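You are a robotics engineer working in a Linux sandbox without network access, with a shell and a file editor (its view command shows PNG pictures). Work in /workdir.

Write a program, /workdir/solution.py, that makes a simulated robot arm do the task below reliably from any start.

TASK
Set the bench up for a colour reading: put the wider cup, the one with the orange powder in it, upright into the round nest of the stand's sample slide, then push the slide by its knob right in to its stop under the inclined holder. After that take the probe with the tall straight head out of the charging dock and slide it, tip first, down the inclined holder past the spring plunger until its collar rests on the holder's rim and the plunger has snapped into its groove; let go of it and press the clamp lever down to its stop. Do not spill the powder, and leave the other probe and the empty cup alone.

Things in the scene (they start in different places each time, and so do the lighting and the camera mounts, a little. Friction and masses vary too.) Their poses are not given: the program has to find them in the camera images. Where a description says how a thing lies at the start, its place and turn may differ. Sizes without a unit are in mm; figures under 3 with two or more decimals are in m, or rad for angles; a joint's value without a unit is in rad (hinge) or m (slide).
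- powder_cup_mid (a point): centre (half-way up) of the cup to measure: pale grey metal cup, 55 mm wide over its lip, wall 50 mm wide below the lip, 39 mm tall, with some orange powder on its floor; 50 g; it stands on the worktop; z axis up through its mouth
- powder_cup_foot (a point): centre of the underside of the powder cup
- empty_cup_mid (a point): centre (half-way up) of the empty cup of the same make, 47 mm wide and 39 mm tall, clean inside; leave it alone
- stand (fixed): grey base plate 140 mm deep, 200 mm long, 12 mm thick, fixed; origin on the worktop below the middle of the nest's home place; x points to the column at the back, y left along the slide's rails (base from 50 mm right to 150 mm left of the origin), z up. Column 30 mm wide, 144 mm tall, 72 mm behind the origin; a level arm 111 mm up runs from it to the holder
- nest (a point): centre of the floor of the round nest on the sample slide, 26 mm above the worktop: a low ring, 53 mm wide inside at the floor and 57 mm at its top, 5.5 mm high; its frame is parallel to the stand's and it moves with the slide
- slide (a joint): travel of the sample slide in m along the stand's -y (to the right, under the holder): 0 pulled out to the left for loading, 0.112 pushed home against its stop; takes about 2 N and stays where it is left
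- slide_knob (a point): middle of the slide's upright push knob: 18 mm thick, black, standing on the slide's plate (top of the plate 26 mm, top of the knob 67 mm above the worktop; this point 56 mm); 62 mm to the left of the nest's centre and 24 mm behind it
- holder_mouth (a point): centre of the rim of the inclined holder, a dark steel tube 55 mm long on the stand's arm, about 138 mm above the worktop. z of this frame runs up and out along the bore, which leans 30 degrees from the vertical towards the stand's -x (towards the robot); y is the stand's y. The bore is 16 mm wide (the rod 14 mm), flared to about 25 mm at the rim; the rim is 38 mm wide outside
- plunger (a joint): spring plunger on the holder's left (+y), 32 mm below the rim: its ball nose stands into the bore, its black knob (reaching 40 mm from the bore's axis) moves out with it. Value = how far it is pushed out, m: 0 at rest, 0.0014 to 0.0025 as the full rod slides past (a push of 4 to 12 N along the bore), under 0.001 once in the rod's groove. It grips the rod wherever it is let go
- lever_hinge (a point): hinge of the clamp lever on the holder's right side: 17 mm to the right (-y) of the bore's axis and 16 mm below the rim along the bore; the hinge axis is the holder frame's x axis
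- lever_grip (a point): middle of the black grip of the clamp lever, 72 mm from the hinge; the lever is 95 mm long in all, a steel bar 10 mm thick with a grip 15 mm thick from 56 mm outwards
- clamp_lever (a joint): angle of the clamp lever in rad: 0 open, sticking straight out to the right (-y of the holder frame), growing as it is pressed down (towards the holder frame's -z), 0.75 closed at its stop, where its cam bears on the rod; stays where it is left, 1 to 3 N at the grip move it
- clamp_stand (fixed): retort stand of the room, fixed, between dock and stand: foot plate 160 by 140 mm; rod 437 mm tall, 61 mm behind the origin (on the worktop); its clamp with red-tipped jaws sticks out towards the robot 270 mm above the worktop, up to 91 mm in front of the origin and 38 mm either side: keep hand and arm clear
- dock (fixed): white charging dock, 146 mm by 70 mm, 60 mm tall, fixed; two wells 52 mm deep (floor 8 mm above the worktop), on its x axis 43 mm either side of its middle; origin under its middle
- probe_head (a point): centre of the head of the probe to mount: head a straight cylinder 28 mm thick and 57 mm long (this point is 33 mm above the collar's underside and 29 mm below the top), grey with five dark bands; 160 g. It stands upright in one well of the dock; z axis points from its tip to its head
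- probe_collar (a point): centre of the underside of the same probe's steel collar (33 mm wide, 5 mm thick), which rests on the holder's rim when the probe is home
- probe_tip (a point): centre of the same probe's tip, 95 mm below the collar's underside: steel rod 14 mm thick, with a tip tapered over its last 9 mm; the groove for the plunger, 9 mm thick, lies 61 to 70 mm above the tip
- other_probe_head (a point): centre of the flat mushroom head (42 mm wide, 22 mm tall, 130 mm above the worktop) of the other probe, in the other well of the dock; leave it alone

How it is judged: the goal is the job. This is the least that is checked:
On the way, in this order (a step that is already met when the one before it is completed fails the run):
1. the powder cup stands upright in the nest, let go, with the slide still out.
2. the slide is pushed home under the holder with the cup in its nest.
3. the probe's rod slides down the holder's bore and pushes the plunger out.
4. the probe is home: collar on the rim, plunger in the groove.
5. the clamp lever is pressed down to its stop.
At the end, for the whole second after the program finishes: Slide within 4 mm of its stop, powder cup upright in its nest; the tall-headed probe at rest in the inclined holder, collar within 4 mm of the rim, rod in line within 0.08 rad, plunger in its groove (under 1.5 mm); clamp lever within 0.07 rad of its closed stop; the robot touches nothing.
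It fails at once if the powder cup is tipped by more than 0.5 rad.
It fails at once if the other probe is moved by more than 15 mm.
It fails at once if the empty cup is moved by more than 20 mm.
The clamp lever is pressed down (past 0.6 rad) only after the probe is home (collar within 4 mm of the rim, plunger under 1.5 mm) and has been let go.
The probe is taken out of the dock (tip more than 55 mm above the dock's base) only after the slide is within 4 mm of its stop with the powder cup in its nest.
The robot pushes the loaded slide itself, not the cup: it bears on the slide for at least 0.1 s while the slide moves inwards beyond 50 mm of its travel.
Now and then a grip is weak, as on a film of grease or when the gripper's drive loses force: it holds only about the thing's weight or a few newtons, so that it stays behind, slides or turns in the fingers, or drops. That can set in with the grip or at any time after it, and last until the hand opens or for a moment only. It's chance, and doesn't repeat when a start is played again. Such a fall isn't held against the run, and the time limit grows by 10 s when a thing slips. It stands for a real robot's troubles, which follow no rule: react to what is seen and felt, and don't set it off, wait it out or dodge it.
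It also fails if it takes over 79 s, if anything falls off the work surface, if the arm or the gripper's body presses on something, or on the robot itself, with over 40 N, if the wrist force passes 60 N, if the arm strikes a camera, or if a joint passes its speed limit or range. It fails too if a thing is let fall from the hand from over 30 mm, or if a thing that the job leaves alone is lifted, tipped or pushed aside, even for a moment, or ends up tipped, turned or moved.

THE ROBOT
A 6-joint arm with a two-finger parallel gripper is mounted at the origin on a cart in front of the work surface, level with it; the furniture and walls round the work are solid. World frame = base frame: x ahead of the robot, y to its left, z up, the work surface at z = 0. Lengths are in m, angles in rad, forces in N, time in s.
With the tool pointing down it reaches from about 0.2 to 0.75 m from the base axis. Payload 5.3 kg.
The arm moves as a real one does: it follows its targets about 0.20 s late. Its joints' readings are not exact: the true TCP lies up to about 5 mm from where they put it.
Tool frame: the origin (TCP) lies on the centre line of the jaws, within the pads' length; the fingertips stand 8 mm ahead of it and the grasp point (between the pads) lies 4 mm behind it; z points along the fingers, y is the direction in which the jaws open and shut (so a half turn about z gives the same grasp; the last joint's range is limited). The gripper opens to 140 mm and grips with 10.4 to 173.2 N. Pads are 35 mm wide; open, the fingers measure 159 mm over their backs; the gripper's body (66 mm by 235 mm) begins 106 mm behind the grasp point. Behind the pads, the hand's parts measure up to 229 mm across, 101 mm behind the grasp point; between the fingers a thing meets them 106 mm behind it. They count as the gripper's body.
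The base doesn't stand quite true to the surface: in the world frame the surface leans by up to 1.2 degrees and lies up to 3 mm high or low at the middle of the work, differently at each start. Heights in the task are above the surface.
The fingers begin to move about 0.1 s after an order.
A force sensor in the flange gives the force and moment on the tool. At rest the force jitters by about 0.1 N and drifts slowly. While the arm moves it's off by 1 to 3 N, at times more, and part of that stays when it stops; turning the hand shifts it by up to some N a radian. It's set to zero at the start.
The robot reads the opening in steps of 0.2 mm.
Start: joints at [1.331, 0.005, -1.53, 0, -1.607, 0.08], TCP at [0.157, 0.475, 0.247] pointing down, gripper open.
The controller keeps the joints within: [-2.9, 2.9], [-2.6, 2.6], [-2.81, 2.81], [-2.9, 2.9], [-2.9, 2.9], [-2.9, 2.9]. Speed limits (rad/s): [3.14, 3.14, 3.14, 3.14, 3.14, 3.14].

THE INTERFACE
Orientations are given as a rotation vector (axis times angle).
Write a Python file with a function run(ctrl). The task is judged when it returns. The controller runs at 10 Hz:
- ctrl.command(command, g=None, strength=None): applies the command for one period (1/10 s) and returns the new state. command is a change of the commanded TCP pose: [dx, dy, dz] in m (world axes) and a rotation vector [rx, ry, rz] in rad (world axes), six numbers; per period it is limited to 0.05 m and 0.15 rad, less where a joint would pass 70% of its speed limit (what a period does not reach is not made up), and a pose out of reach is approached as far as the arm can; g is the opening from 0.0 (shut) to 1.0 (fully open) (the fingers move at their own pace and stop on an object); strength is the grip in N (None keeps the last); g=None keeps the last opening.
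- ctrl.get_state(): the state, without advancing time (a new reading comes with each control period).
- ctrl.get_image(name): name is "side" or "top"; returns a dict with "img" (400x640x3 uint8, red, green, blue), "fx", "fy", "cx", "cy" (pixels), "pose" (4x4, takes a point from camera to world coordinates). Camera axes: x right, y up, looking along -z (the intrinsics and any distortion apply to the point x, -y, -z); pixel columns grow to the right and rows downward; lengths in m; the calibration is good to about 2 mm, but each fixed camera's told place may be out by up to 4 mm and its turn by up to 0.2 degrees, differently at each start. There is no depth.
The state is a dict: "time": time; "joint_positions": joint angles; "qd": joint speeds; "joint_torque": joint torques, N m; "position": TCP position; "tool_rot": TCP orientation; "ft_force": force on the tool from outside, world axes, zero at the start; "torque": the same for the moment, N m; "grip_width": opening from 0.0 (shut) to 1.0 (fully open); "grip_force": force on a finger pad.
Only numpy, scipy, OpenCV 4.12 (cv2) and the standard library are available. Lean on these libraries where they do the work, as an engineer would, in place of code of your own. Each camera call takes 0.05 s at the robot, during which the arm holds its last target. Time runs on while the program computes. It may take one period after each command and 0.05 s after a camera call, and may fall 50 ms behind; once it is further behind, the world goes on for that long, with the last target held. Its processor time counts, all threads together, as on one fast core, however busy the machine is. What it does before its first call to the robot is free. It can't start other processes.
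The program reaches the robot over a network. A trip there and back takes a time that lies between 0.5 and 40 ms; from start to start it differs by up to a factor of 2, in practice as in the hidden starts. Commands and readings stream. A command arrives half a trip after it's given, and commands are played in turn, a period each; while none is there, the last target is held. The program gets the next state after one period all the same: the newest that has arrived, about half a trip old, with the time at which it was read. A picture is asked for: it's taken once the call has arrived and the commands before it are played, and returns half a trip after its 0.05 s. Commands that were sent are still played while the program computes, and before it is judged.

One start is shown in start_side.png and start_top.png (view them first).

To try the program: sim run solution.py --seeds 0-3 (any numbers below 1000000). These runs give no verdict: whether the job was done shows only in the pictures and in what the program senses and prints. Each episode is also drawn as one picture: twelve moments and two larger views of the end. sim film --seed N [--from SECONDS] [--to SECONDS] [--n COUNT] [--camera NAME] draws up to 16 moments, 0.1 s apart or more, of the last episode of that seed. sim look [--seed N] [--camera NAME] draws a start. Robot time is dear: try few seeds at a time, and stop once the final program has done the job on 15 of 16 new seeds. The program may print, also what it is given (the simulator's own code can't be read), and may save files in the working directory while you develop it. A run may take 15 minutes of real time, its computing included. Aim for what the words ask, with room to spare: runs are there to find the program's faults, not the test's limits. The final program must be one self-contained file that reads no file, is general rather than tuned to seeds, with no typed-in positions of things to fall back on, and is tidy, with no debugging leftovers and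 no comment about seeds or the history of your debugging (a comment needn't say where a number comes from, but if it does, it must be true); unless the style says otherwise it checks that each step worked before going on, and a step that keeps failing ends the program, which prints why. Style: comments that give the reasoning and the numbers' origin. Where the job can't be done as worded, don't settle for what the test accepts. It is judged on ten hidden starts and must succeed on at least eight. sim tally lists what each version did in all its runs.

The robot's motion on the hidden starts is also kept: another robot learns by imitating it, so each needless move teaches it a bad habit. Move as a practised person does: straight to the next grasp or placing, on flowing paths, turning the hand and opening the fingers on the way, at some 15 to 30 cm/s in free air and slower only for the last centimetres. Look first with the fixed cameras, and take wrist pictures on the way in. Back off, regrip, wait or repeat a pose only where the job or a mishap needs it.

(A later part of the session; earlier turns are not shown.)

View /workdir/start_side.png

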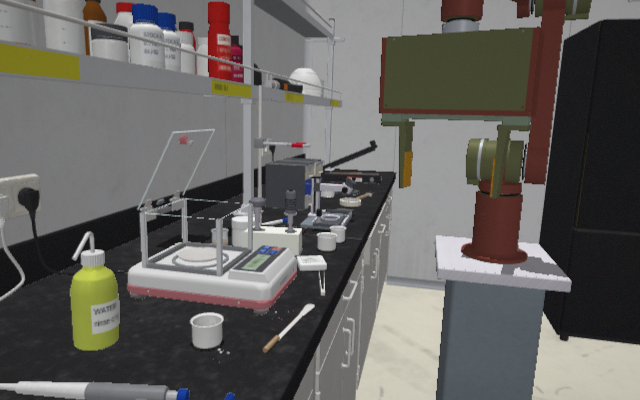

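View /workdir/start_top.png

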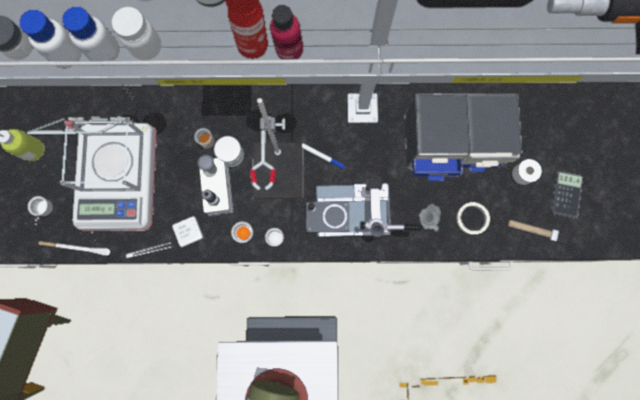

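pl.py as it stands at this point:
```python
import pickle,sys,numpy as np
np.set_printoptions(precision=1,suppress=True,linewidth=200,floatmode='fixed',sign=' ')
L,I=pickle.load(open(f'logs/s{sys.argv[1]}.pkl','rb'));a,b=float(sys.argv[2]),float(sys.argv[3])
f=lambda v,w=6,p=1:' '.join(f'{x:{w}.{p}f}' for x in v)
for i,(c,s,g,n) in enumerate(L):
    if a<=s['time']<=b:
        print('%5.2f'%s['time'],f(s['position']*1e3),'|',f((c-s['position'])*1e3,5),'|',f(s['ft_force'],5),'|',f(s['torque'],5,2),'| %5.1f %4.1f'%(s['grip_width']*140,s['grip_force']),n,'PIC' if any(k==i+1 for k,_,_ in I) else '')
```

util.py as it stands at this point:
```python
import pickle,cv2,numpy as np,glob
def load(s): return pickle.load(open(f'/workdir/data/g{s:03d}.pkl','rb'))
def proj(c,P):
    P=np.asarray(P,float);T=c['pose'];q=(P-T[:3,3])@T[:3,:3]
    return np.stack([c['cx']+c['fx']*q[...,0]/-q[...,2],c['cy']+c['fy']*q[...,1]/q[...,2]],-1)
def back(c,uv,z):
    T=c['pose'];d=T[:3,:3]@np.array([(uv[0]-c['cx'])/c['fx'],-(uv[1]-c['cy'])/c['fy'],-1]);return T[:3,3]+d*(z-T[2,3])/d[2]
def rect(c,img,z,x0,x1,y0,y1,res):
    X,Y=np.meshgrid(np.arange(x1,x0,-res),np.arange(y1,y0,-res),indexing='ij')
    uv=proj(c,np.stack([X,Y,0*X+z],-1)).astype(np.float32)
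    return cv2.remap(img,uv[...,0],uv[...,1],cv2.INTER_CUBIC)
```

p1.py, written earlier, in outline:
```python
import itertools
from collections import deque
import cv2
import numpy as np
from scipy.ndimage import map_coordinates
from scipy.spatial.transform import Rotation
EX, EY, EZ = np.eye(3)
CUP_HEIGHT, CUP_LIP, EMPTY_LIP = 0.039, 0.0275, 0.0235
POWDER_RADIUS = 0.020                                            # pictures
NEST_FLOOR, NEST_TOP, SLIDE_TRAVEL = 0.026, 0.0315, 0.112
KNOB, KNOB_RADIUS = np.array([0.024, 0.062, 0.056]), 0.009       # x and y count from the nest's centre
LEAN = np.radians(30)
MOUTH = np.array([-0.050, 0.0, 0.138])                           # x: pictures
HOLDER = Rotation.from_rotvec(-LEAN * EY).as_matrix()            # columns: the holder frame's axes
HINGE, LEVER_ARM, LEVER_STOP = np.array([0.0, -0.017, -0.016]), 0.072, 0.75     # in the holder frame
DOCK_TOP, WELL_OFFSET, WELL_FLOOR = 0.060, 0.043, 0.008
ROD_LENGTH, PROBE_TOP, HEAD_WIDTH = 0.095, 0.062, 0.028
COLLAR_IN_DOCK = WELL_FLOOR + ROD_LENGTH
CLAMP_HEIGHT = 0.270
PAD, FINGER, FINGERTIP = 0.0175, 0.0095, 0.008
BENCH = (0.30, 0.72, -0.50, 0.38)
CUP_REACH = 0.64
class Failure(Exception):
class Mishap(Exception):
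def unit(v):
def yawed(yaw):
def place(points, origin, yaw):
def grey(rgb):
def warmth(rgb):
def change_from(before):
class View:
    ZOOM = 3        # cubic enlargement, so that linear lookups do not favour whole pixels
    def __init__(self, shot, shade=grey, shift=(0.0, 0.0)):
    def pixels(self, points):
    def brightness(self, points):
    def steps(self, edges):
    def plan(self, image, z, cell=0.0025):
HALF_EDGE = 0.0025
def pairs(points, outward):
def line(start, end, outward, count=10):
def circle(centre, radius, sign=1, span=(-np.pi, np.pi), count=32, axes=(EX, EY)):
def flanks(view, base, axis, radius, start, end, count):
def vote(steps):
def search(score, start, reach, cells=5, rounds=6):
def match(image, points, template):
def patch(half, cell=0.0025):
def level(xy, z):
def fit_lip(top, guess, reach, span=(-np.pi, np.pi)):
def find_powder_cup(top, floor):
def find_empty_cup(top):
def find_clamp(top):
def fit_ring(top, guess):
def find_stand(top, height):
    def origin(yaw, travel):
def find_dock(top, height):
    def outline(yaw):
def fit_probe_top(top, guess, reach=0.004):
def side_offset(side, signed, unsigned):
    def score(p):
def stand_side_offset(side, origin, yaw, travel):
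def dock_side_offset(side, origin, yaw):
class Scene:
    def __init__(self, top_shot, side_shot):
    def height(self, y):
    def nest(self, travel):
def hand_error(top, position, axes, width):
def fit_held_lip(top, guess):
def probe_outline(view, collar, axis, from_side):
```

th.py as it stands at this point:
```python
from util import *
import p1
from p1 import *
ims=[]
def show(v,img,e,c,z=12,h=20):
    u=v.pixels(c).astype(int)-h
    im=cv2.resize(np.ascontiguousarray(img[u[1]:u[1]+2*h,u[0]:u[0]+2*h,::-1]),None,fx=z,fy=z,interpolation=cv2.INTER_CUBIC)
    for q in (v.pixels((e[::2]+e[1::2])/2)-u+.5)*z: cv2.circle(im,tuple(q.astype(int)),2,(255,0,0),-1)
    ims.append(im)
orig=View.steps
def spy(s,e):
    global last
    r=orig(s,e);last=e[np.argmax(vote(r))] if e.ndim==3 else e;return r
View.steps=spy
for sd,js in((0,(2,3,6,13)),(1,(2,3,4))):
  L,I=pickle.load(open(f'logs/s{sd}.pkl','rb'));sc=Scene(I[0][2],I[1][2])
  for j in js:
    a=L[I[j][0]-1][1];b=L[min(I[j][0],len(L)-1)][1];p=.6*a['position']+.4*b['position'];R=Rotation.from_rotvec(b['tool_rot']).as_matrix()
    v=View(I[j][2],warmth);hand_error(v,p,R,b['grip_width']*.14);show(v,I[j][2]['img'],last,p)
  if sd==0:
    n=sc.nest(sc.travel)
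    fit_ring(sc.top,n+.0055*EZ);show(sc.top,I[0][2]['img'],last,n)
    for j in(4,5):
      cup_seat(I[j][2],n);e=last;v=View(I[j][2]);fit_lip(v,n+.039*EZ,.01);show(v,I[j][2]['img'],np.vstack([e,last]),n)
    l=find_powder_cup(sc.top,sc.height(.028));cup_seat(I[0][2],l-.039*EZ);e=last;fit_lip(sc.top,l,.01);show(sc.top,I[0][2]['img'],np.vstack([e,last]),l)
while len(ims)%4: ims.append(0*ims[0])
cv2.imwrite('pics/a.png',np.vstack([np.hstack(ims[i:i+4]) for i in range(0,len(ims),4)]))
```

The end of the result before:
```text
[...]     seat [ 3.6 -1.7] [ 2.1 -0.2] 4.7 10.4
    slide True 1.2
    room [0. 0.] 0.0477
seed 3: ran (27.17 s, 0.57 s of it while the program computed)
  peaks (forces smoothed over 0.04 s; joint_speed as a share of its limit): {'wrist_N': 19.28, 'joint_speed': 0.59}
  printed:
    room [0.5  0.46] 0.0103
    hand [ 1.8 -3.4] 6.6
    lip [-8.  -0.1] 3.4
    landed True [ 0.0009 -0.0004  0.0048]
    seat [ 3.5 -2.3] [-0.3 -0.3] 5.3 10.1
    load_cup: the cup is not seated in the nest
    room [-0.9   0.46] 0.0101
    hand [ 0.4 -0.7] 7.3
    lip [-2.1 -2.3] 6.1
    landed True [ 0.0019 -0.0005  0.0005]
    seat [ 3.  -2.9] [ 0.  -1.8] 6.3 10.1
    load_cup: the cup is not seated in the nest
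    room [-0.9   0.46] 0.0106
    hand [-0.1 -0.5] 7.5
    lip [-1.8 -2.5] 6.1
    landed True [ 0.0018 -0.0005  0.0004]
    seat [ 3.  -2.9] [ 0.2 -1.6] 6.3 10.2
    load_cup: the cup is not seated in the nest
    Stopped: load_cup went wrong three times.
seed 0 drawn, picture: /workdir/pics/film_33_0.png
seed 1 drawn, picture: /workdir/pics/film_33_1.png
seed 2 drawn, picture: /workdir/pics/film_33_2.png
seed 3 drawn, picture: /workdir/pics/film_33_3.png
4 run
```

View /workdir/pics/film_33_0.png

View /workdir/pics/film_33_2.png

```bash
cd /workdir; python3 pl.py 0 22 32 | cut -c1-130; python3 pl.py 3 4 9.5 | cut -c1-130; cat > th.py <<'E'
from util import *
from p1 import *
ims=[]
def show(v,img,e,c,z=12,h=20):
    u=v.pixels(c).astype(int)-h
    im=cv2.resize(np.ascontiguousarray(img[u[1]:u[1]+2*h,u[0]:u[0]+2*h,::-1]),None,fx=z,fy=z,interpolation=cv2.INTER_CUBIC)
    for q in (v.pixels((e[::2]+e[1::2])/2)-u+.5)*z: cv2.circle(im,tuple(q.astype(int)),2,(255,0,0),-1)
    ims.append(im)
orig=View.steps;H=[]
def spy(s,e):
    r=orig(s,e);H.append(e[np.argmax(vote(r))] if e.ndim==3 else e);return r
View.steps=spy
for sd,js in((3,(3,4,5,8)),(2,(3,4))):
  L,I=pickle.load(open(f'logs/s{sd}.pkl','rb'));sc=Scene(I[0][2],I[1][2]);n=sc.nest(sc.travel)
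  for j in js:
      cup_is_seated(I[j][2],n);show(sc.top,I[j][2]['img'],np.vstack([H[-1],H[-7]]),n)
for sd in (0,1):
  L,I=pickle.load(open(f'logs/s{sd}.pkl','rb'));sc=Scene(I[0][2],I[1][2])
  v=View(I[7][2],change_from(sc.side),sc.side_shift);probe_standout(v,sc,.009);show(v,I[7][2]['img'],H[-1],sc.mouth+.04*EZ)
cv2.imwrite('pics/a.png',np.vstack([np.hstack(ims[i:i+4]) for i in range(0,len(ims),4)]))
E
python3 th.py 2>/dev/null
```

View /workdir/pics/a.png

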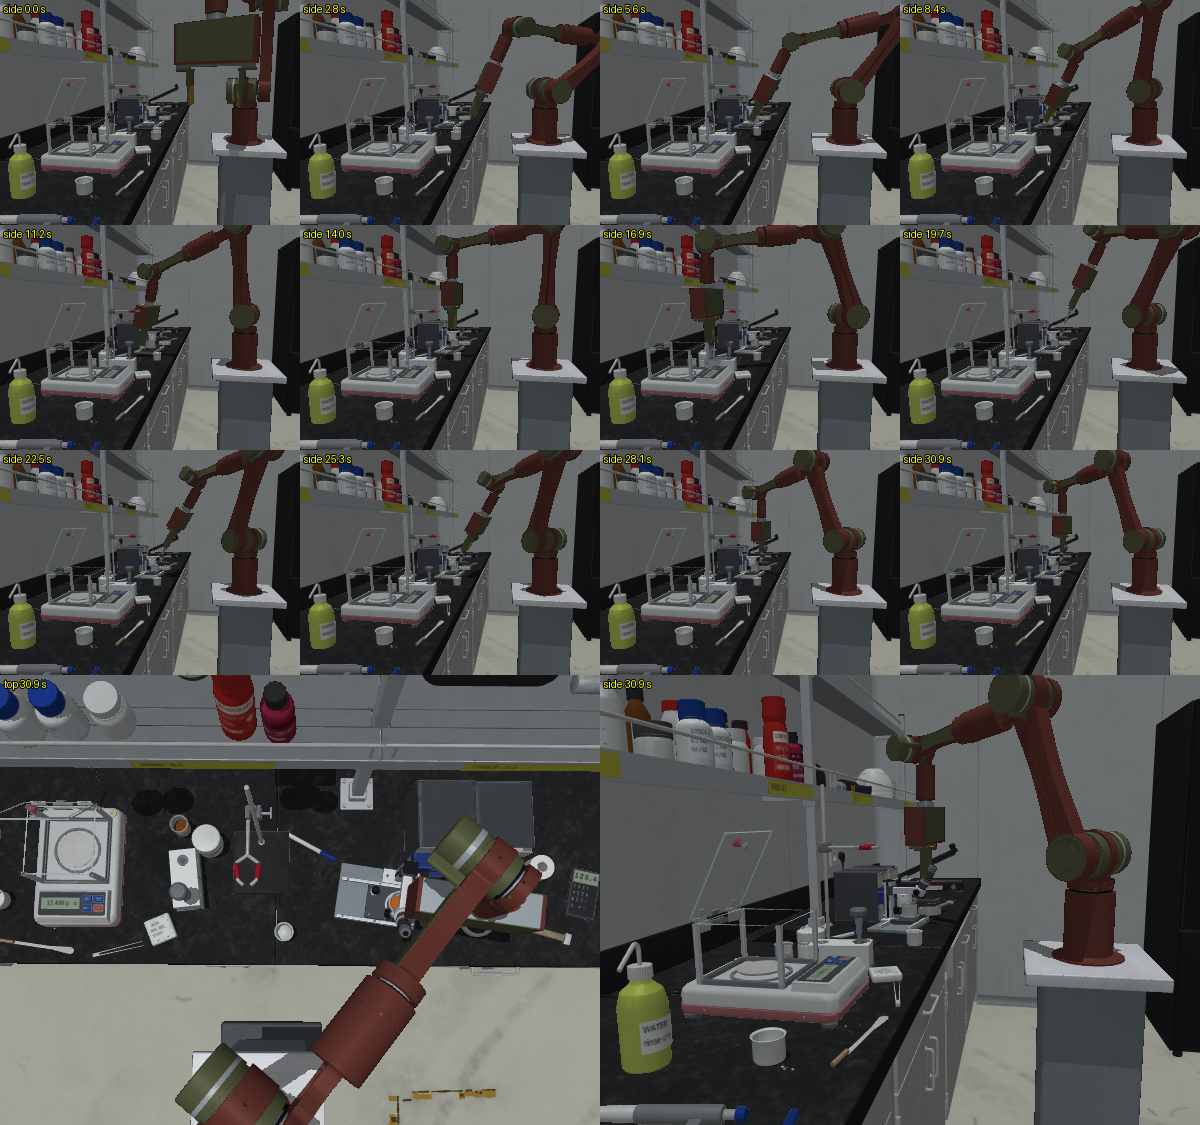

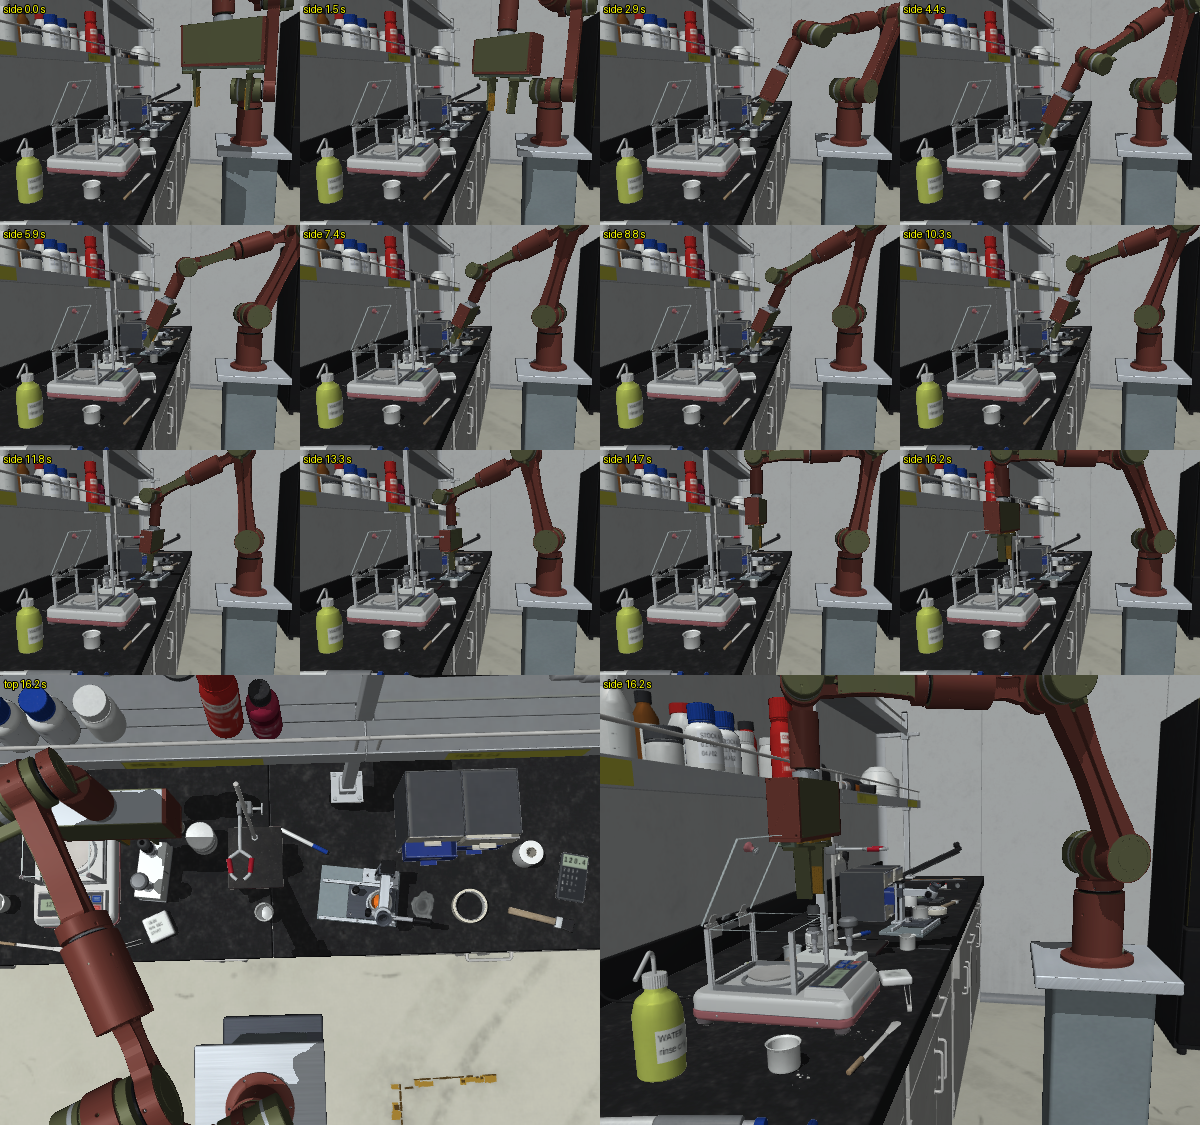

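```text
22.07  416.3 -324.9  213.4 |   4.9  -0.9  -9.3 |   5.0  -6.3   2.8 |  0.49  1.32  0.09 |  27.0 40.0 feel<push_home 
22.18  418.4 -325.2  209.9 |   5.3  -0.7 -10.2 |   3.7  -5.4   4.7 |  0.67  1.37  0.18 |  27.0 40.0 feel<push_home 
22.27  420.7 -325.5  206.0 |   5.4  -0.6 -10.7 |   2.7  -5.3   5.6 |  0.66  1.46  0.18 |  27.0 40.0 feel<push_home 
22.38  423.0 -325.7  201.7 |   5.5  -0.5 -10.7 |   3.6  -4.9   4.8 |  0.58  1.47  0.13 |  27.0 40.0 feel<push_home 
22.48  425.4 -326.0  197.3 |   5.6  -0.4 -10.7 |   3.7  -6.1   4.5 |  0.49  1.47  0.06 |  27.0 40.0 feel<push_home 
22.57  427.7 -326.2  193.3 |   5.6  -0.4 -11.1 |   1.6  -4.1   7.7 |  0.91  1.60  0.28 |  27.0 40.1 feel<push_home 
22.68  430.0 -326.3  188.6 |   5.8  -0.3 -10.8 |   1.5  -5.9   6.5 |  0.75  1.67  0.19 |  27.0 40.0 feel<push_home 
22.77  432.3 -326.6  184.1 |   5.3  -0.1  -9.8 |   1.8  -5.7   6.1 |  0.70  1.68  0.16 |  27.0 40.0 feel<push_home 
22.88  434.5 -326.8  179.8 |   4.5   0.1  -8.2 |   2.0  -4.9   6.2 |  0.64  1.66  0.13 |  27.0 40.0 feel<push_home 
22.98  436.4 -326.9  176.1 |   3.7   0.3  -6.6 |   1.7  -5.8   5.9 |  0.56  1.62  0.07 |  27.0 40.0 feel<push_home 
23.07  437.8 -327.0  173.2 |   3.0   0.4  -5.3 |   2.1  -6.6   6.3 |  0.48  1.62  0.06 |  27.0 40.0 feel<push_home 
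23.18  439.0 -327.1  170.8 |   2.5   0.6  -4.2 |   1.8  -6.1   5.4 |  0.43  1.60  0.03 |  27.0 40.0 feel<push_home 
23.27  439.9 -327.2  169.0 |   2.2   0.7  -3.5 |   2.2  -6.2   5.3 |  0.36  1.58 -0.02 |  27.0 40.0 feel<push_home 
23.38  440.6 -327.2  167.6 |   1.9   0.7  -3.0 |   2.5  -6.4   5.4 |  0.30  1.53 -0.06 |  27.0 40.0 feel<push_home 
23.48  441.1 -327.3  166.3 |   1.8   0.8  -2.6 |   2.8  -7.1   5.4 |  0.25  1.48 -0.07 |  27.0 40.0 feel<push_home 
23.57  441.9 -327.1  165.4 |   1.3   0.6  -2.4 |   2.8  -8.6   4.4 | -0.23  1.73 -0.37 |  27.0 40.0 feel<push_home 
23.68  442.4 -327.1  164.4 |   1.1   0.4  -2.1 |   2.6 -10.0   3.2 | -0.50  1.79 -0.52 |  27.0 40.0 feel<push_home 
23.77  442.9 -327.0  163.6 |   0.8   0.2  -2.0 |   2.7  -9.9   3.4 | -0.68  1.82 -0.61 |  27.0 40.0 feel<push_home 
23.88  443.2 -327.0  162.9 |   0.7  -0.1  -2.0 |   3.2 -10.5   3.3 | -0.78  1.84 -0.68 |  27.0 40.0 feel<push_home 
23.98  443.5 -327.0  162.2 |   0.5  -0.4  -2.0 |   3.6 -11.0   1.4 | -0.85  1.83 -0.71 |  27.0 40.0 feel<push_home 
24.07  443.8 -327.1  161.5 |   0.4  -0.6  -1.9 |   4.2 -10.4   0.8 | -0.83  1.79 -0.71 |  27.0 40.0 feel<push_home 
24.18  444.1 -327.2  160.9 |   0.3  -0.9  -2.0 |   3.4 -10.1   2.7 | -0.72  1.75 -0.62 |  27.0 40.0 feel<push_home 
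24.27  444.4 -327.3  160.5 |   0.3  -1.0  -2.2 |  -0.6  -8.9   8.2 | -0.42  1.98 -0.48 |  27.0 40.0 feel<push_home 
24.38  444.4 -327.4  160.3 |   0.4  -1.1  -2.8 |  -8.0  -6.4  18.5 |  0.01  2.27 -0.25 |  27.0 40.0 feel<push_home 
24.48  444.5 -327.5  160.3 |  -1.4  -0.8   0.5 | -13.6  -4.7  25.6 |  0.37  2.62 -0.08 |  27.0 40.0 feel<push_home 
24.57  444.5 -327.5  160.3 |  -1.4  -0.7   0.5 | -13.3  -4.8  25.2 |  0.34  2.62 -0.10 |  27.0 40.0 feel<push_home 
24.68  444.5 -327.5  160.3 |  -1.4  -0.7   0.5 | -12.9  -4.9  25.3 |  0.31  2.63 -0.14 |  27.0 40.0 release<insert_probe 
24.77  444.9 -327.0  160.2 |  -1.9  -1.2   0.5 |   6.5  -8.2   6.5 | -0.11  0.69 -0.20 |  35.2  0.0 release<insert_probe 
24.88  445.2 -326.7  160.3 |  -2.2  -1.6   0.5 |   5.2  -7.5   3.7 | -0.04  0.99 -0.19 |  52.9  0.0 release<insert_probe 
24.98  445.2 -326.7  160.2 |  -3.7  -1.4   3.1 |   5.6  -7.5   3.3 |  0.02  1.00 -0.16 |  55.6  0.0 go<confirm_probe 
25.07  445.1 -326.9  160.3 |  -7.8  -0.7  10.5 |   6.0  -7.6   4.1 |  0.00  0.91 -0.16 |  56.0  0.0 go<confirm_probe 
25.18  442.3 -325.7  160.5 | -12.1  -0.9  22.6 |   6.3  -8.2   3.0 | -0.04  0.94 -0.19 |  56.0  0.0 go<confirm_probe 
25.27  437.3 -323.9  165.5 | -15.2  -1.6  31.8 |   6.2  -7.7   2.4 |  0.01  1.01 -0.17 |  56.0  0.0 go<confirm_probe 
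25.38  432.2 -323.8  177.7 | -17.1  -0.8  32.0 |   5.9  -8.0   3.5 | -0.03  0.93 -0.19 |  56.0  0.0 go<confirm_probe 
25.48  425.7 -324.0  191.6 | -14.8  -0.0  25.5 |   6.1  -7.6   3.7 | -0.04  0.93 -0.19 |  56.0  0.0 go<confirm_probe 
25.57  419.3 -323.7  203.5 |  -9.9  -0.1  16.2 |   6.2  -7.9   3.9 | -0.03  0.94 -0.19 |  56.0  0.0 go<confirm_probe PIC
25.77  411.8 -323.7  216.6 |  -2.5  -0.2   3.1 |   5.7  -7.5   4.9 | -0.03  0.93 -0.17 |  56.0  0.0 look<confirm_probe 
25.87  410.5 -323.6  218.6 |  -1.5  -3.0   0.2 |   5.7  -7.5   3.9 | -0.01  0.95 -0.18 |  56.0  0.0 go<press_lever 
25.97  409.8 -324.1  220.0 |  -2.0 -10.5  -3.6 |   5.7  -7.4   3.2 |  0.02  0.98 -0.17 |  47.8  0.0 go<press_lever 
26.07  409.3 -327.4  222.1 |  -3.5 -20.6  -9.6 |   5.5  -6.6   5.0 |  0.10  0.91 -0.10 |  21.0  0.0 go<press_lever 
26.17  408.0 -334.9  220.3 |  -4.5 -29.9 -12.8 |   5.7  -6.2   3.3 |  0.09  0.88 -0.11 |   2.9  0.0 go<press_lever 
26.27  405.7 -346.8  216.9 |  -2.3 -33.9 -14.7 |   5.7  -6.2   3.4 |  0.06  0.82 -0.12 |   0.4  0.0 go<press_lever 
26.37  403.3 -362.0  212.8 |   4.4 -32.3 -15.8 |   5.4  -8.5   3.7 | -0.05  0.78 -0.17 |   0.4  0.0 go<press_lever 
26.47  403.1 -377.1  208.1 |  13.1 -27.5 -16.2 |   5.8  -7.7   3.3 | -0.09  0.69 -0.17 |   0.4  0.0 go<press_lever 
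26.57  406.1 -390.8  203.2 |  21.0 -21.7 -16.1 |   5.4  -8.4   2.3 | -0.15  0.57 -0.16 |   0.4  0.0 go<press_lever 
26.67  412.6 -402.3  198.4 |  25.4 -17.7 -15.9 |   5.8  -6.9   2.5 | -0.18  0.41 -0.13 |   0.4  0.0 go<press_lever 
26.77  421.8 -411.9  193.8 |  24.8 -14.0 -17.5 |   5.9  -8.4   1.4 | -0.19  0.20 -0.13 |   0.4  0.0 go<press_lever 
26.87  431.6 -420.1  188.7 |  19.8  -9.1 -26.0 |   5.4  -7.5   1.6 | -0.23 -0.01 -0.10 |   0.4  0.0 go<press_lever 
26.97  440.0 -426.5  181.0 |  12.0  -3.2 -29.2 |   6.9  -8.6   2.1 | -0.28 -0.20 -0.10 |   0.4  0.0 go<press_lever 
27.07  445.5 -430.2  170.3 |   6.5   0.5 -26.5 |   8.2  -8.4   0.3 | -0.28 -0.26 -0.10 |   0.4  0.0 go<press_lever 
27.17  447.5 -430.9  159.7 |   5.9   1.0 -23.6 |   6.9  -8.7   0.5 | -0.31 -0.28 -0.08 |   0.4  0.0 go<press_lever 
27.27  448.7 -430.0  151.4 |   7.8  -0.2 -22.6 |   6.1  -7.4  -0.2 | -0.20 -0.13 -0.10 |   0.4  0.0 go<press_lever 
27.37  453.5 -431.7  144.6 |   7.0   1.7 -22.7 |   6.5  -8.3   0.5 | -0.30 -0.23 -0.09 |   0.4  0.0 go<press_lever 
27.47  456.7 -431.3  135.7 |   7.8   2.5 -20.6 |   5.9  -7.5   0.8 | -0.24 -0.18 -0.09 |   0.4  0.0 go<press_lever 
27.57  460.4 -430.9  127.4 |   8.0   4.0 -18.9 |   7.4  -9.6   2.3 | -0.68 -0.50 -0.09 |   0.4  1.0 go<press_lever 
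27.67  464.1 -429.4  119.5 |   8.3   5.2 -17.4 |   7.2  -9.7   1.9 | -0.73 -0.56 -0.10 |   0.4  1.0 go<press_lever 
27.77  467.9 -427.4  112.2 |   6.2   4.4 -12.9 |   8.2  -9.8   2.5 | -0.80 -0.69 -0.09 |   0.4  1.2 go<press_lever 
27.87  471.1 -425.2  106.2 |   3.0   2.2  -6.8 |   8.7  -9.7   2.4 | -0.60 -0.87 -0.10 |   0.4  1.3 press_lever<run 
27.97  472.9 -423.6  102.5 |   1.7   1.2  -4.0 |   8.3  -9.0   2.1 | -0.41 -0.80 -0.11 |   0.4  1.2 feel<press_lever 
28.07  473.9 -422.8  100.7 |   1.3   1.0  -3.1 |   8.8  -8.3   3.0 | -0.24 -0.83 -0.11 |   0.4  1.2 feel<press_lever 
28.17  474.5 -422.3   99.6 |   1.2   1.1  -2.8 |   8.5  -7.7   2.9 | -0.27 -0.74 -0.09 |   0.4  1.1 feel<press_lever 
28.27  475.1 -421.7   98.6 |   1.2   1.2  -2.7 |   8.0  -7.9   2.5 | -0.25 -0.76 -0.09 |   0.4  1.1 feel<press_lever 
28.37  475.7 -421.2   97.7 |   1.2   1.3  -2.6 |   8.1  -8.2   3.2 | -0.28 -0.76 -0.09 |   0.4  1.1 feel<press_lever 
28.47  476.2 -420.6   96.8 |   1.2   1.3  -2.6 |   8.5  -8.4   2.9 | -0.32 -0.77 -0.11 |   0.4  1.1 feel<press_lever 
28.57  476.8 -420.1   96.0 |   1.2   1.5  -2.7 |   7.1 -10.0   5.9 | -0.66 -0.35 -0.09 |   0.4  2.9 feel<press_lever 
28.67  477.0 -420.0   95.7 |   1.5   1.9  -3.3 |   4.8 -10.5   9.4 | -0.84  0.31 -0.08 |   0.4  4.8 feel<press_lever 
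28.77  477.1 -419.9   95.5 |  -0.9  -0.8   0.6 |   2.9 -10.5  13.4 | -0.83  0.75 -0.05 |   0.4  6.5 feel<press_lever 
28.87  477.1 -419.9   95.5 |  -0.9  -0.7   0.6 |   3.3  -9.7  13.9 | -0.70  0.70 -0.05 |   0.4  6.4 feel<press_lever 
28.97  477.1 -419.9   95.5 |  -1.7  -1.6   3.8 |   3.4  -9.9  13.7 | -0.72  0.70 -0.06 |   0.4  6.4 go<press_lever 
29.07  477.1 -419.9   95.5 |  -3.9  -4.1  13.4 |   3.0 -10.2  13.8 | -0.72  0.70 -0.06 |   0.4  6.4 go<press_lever 
29.17  476.8 -420.0   96.2 |  -6.8  -7.7  26.5 |   8.1 -10.9   3.1 | -0.93 -0.53 -0.09 |   0.4  2.2 go<press_lever 
29.27  473.5 -420.2  100.7 |  -5.8 -10.0  31.6 |   6.5  -7.3  -1.2 | -0.17 -0.20 -0.08 |   0.4  0.0 go<press_lever 
29.37  470.5 -423.3  110.5 |  -3.6  -7.8  25.0 |   6.4  -8.1  -0.6 | -0.25 -0.22 -0.10 |   0.4  0.0 go<press_lever PIC
 4.03  463.4   64.7   69.1 |   4.4   5.8 -21.5 |   0.7  -1.8   1.7 | -0.47  0.85 -0.04 |  76.0  0.0 go<pick_cup 
 4.12  465.9   67.6   61.3 |   5.6   5.0 -22.3 |   0.3  -1.4   1.0 | -0.49  0.93 -0.01 |  76.0  0.0 go<pick_cup 
 4.22  468.3   70.0   52.1 |   6.5   4.4 -20.9 |   0.6  -1.2   0.7 | -0.49  0.94 -0.01 |  76.0  0.0 go<pick_cup 
 4.33  471.2   72.2   43.1 |   4.9   2.9 -14.8 |   0.3  -1.7  -0.2 | -0.50  0.93 -0.03 |  76.0  0.0 go<pick_cup 
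 4.42  473.6   73.8   35.9 |   2.6   1.3  -7.5 |   0.3  -1.0   0.2 | -0.51  0.94 -0.02 |  76.0  0.0 pick_cup<load_cup 
 4.53  475.0   74.7   31.6 |   1.1   0.4  -3.3 |   0.2  -1.3   0.6 | -0.50  0.94 -0.03 |  76.0  0.0 grip<pick_cup 
 4.62  475.8   75.1   29.9 |   0.4  -0.0  -1.6 |  -0.0  -1.1   0.6 | -0.51  0.93 -0.02 |  67.8  0.0 grip<pick_cup 
 4.72  476.3   75.2   29.5 |  -0.1  -0.2  -1.1 |  -1.6  -1.3   4.8 | -0.33  0.86  0.04 |  52.3 20.0 grip<pick_cup 
 4.83  476.6   75.3   29.5 |  -0.4  -0.2  -1.1 |  -2.0  -1.4   6.2 | -0.27  0.83  0.06 |  52.3 20.0 grip<pick_cup 
 4.92  476.7   75.3   29.5 |  -0.5  -0.2   2.3 |  -2.0  -1.3   6.1 | -0.28  0.81  0.04 |  52.3 20.0 go<lift_off 
 5.03  476.7   75.3   29.5 |  -0.5  -0.2  12.4 |  -2.0  -1.8   6.2 | -0.35  0.82  0.02 |  52.3 20.0 go<lift_off 
 5.12  475.9   75.5   29.6 |   0.2  -0.4  29.2 |   2.6  -1.6  -0.3 | -0.58  0.77 -0.09 |  52.3 20.0 go<lift_off 
 5.22  472.4   76.9   35.4 |   3.7  -2.2  43.0 |  -0.7  -1.8  -2.8 | -0.52  1.17  0.03 |  52.3 20.0 go<lift_off 
 5.33  473.7   76.6   50.6 |   2.1  -8.2  45.4 |   1.0  -2.0  -0.9 | -0.58  0.95 -0.04 |  52.3 20.0 go<lift_off 
 5.42  474.4   76.4   67.8 |   0.8 -22.7  37.3 |   0.2   0.4   0.1 | -0.39  0.94  0.03 |  52.3 20.0 go<lift_off 
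 5.53  474.7   71.5   83.5 |  -0.2 -35.4  22.6 |   0.5   0.3   0.4 | -0.36  0.90  0.03 |  52.3 20.0 go<lift_off 
 5.62  474.5   59.9   94.4 |  -1.0 -45.1  11.8 |   0.5   0.1   0.9 | -0.35  0.93  0.05 |  52.3 20.0 go<lift_off 
 5.72  474.2   43.1  100.2 |  -1.7 -50.1   5.9 |  -0.0  -0.7   2.1 | -0.39  0.94  0.00 |  52.3 20.0 go<lift_off 
 5.83  474.0   23.9  102.9 |  -2.4 -52.7   3.2 |   0.7  -0.6  -0.3 | -0.40  1.01 -0.01 |  52.3 20.0 go<lift_off 
 5.92  473.9    3.1  104.6 |  -3.3 -53.7   1.6 |  -0.7   0.1  -0.0 | -0.35  1.02 -0.01 |  52.3 20.0 go<lift_off 
 6.03  473.2  -18.3  105.1 |  -3.6 -54.0   1.1 |  -0.3  -1.3  -0.2 | -0.33  1.02 -0.00 |  52.3 20.0 go<lift_off 
 6.12  471.9  -39.9  105.0 |  -3.2 -54.2   1.1 |   0.6  -2.3  -0.5 | -0.30  1.05 -0.02 |  52.3 20.0 go<lift_off 
 6.22  470.5  -61.5  106.0 |  -2.8 -54.4   0.1 |  -0.9  -1.2  -0.2 | -0.23  1.08 -0.02 |  52.3 20.0 go<lift_off 
 6.33  468.9  -82.8  106.6 |  -2.1 -54.5  -0.4 |  -0.5  -1.1   0.0 | -0.19  1.07 -0.02 |  52.3 20.0 go<lift_off 
 6.42  466.7 -103.6  106.2 |  -0.7 -50.6  -0.1 |   0.7  -1.9  -0.6 | -0.18  1.09 -0.03 |  52.3 20.0 go<lift_off 
 6.53  465.4 -123.3  106.0 |   0.1 -42.8  -2.6 |  -1.0  -2.0  -0.5 | -0.15  1.09 -0.05 |  52.3 20.0 go<lift_off 
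 6.62  464.8 -140.8  105.5 |   0.5 -30.5 -13.9 |  -0.2  -1.0   0.9 | -0.10  1.11 -0.03 |  52.3 20.0 go<lift_off 
 6.72  465.2 -155.0  102.2 |   0.0 -16.4 -20.7 |  -0.2  -1.6  -0.8 | -0.11  1.21 -0.05 |  52.3 20.0 go<lift_off 
 6.83  467.8 -165.5   98.1 |  -2.5  -5.9 -19.9 |   0.6  -2.9   0.8 | -0.12  0.95 -0.09 |  52.3 20.0 go<lift_off PIC
 7.02  466.2 -172.0   84.6 |  -1.0   0.6  -6.4 |   0.2  -2.6  -0.2 | -0.03  1.16 -0.03 |  52.3 20.0 look<set_cup 
 7.12  465.8 -171.8   81.3 |   1.2   0.4  -5.2 |   0.3  -1.9  -0.2 |  0.02  1.14 -0.03 |  52.3 20.0 go<set_cup 
 7.22  466.1 -171.7   79.4 |   4.4   0.4  -7.3 |   0.2  -2.0  -0.0 |  0.04  1.11  0.00 |  52.3 20.0 go<set_cup 
 7.32  467.4 -172.5   77.0 |   5.6   1.2  -9.5 |  -0.5  -1.8   0.3 |  0.03  1.10 -0.02 |  52.3 20.0 go<set_cup 
 7.42  469.4 -173.5   73.7 |   3.9   2.2 -10.9 |  -0.4  -1.8  -0.2 |  0.00  1.12 -0.03 |  52.3 20.0 go<set_cup 
 7.52  471.1 -173.2   69.3 |   2.1   2.0  -9.2 |   0.6  -2.0  -0.5 |  0.02  1.09 -0.02 |  52.3 20.0 go<set_cup 
 7.62  472.1 -172.5   65.1 |   1.2   1.2  -6.1 |   0.1  -2.1  -0.0 |  0.02  1.10 -0.04 |  52.3 20.0 feel<set_cup 
 7.72  472.6 -171.9   62.1 |   0.6   0.6  -4.3 |  -0.2  -2.3   0.1 |  0.02  1.11 -0.01 |  52.3 20.0 feel<set_cup 
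 7.82  473.0 -171.5   60.2 |   0.2   0.2  -3.6 |   0.1  -2.2   0.4 |  0.00  1.10 -0.02 |  52.3 20.0 feel<set_cup 
 7.92  473.2 -171.3   58.8 |  -0.0  -0.0  -3.5 |  -4.3  -2.0   6.3 |  0.04  1.29 -0.01 |  52.3 20.0 feel<set_cup 
 8.02  473.9 -171.6   58.8 |  -0.7   0.3   1.0 |  -9.7  -0.6  17.5 |  0.35  1.40  0.15 |  52.3 20.0 feel<set_cup 
 8.12  474.1 -171.7   58.9 |  -0.9   0.4   0.9 |  -9.4  -1.0  17.3 |  0.34  1.38  0.13 |  52.3 20.0 feel<set_cup 
 8.22  474.1 -171.7   58.9 |  -0.9   0.4   0.9 |  -9.5  -0.7  17.3 |  0.34  1.40  0.13 |  52.3 20.0 release<set_cup 
 8.32  474.1 -171.7   58.9 |  -0.9   0.4   1.0 |   1.4  -3.4   3.4 | -0.11  0.73 -0.07 |  60.7  0.0 release<set_cup 
 8.42  474.0 -171.6   58.8 |  -2.3   0.4   4.1 |  -0.3  -2.3  -0.1 |  0.02  1.10 -0.02 |  68.9  0.0 go<set_cup 
 8.52  473.3 -171.1   58.4 |  -6.1  -0.1  13.6 |   1.0  -2.5  -1.2 | -0.03  1.11 -0.04 |  69.8  0.0 go<set_cup 
 8.62  470.5 -168.8   60.4 | -10.7  -2.2  26.3 |   0.5  -2.2  -1.2 | -0.04  1.07 -0.04 |  70.0  0.0 go<set_cup 
 8.72  466.0 -166.1   67.3 | -13.5  -4.8  34.1 |  -0.1  -1.4  -2.3 |  0.04  1.14  0.01 |  70.0  0.0 go<set_cup 
 8.82  460.9 -166.0   79.8 | -12.9  -4.8  30.6 |   0.5  -2.0  -0.7 | -0.01  1.04 -0.01 |  70.0  0.0 go<set_cup 
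 8.92  455.5 -166.2   92.5 |  -9.0  -4.6  21.0 |   0.1  -2.4   0.4 | -0.00  1.05 -0.01 |  70.0  0.0 go<set_cup PIC
 9.11  448.8 -167.9  108.2 |  -2.3  -2.9   5.3 |   0.3  -1.6   0.3 | -0.03  1.06 -0.02 |  70.0  0.0 look<set_cup 
 9.21  447.5 -168.9  111.3 |  -1.0  -1.9   2.2 |  -0.2  -2.0   0.5 |  0.01  1.05 -0.03 |  70.0  0.0 release<load_cup 
 9.31  446.9 -169.6  112.6 |  -1.9  -1.2   3.9 |  -0.1  -2.0   0.0 |  0.00  1.06 -0.01 |  74.0  0.0 go<load_cup 
 9.41  446.1 -170.0  113.9 |  -5.6  -0.7  11.5 |   0.4  -1.7  -0.8 |  0.01  1.07 -0.03 |  75.8  0.0 go<load_cup 
seat [8.5 0.5] [7.1 0. ] 3.3 9.6
seat [ 3.5 -2.3] [-0.3 -0.3] 5.3 10.1
seat [ 2.4 -2.2] [ 0.  -0.2] 5.8 10.0
seat [ 3.  -2.9] [ 0.  -1.8] 6.3 10.1
seat [ 4.8 -2.3] [ 4.2 -2.5] 3.5 7.1
seat [ 3.6 -1.7] [ 2.1 -0.2] 4.7 10.4
standout -9.2 -1.9 4.4
standout 2.2 0.2 6.2
```

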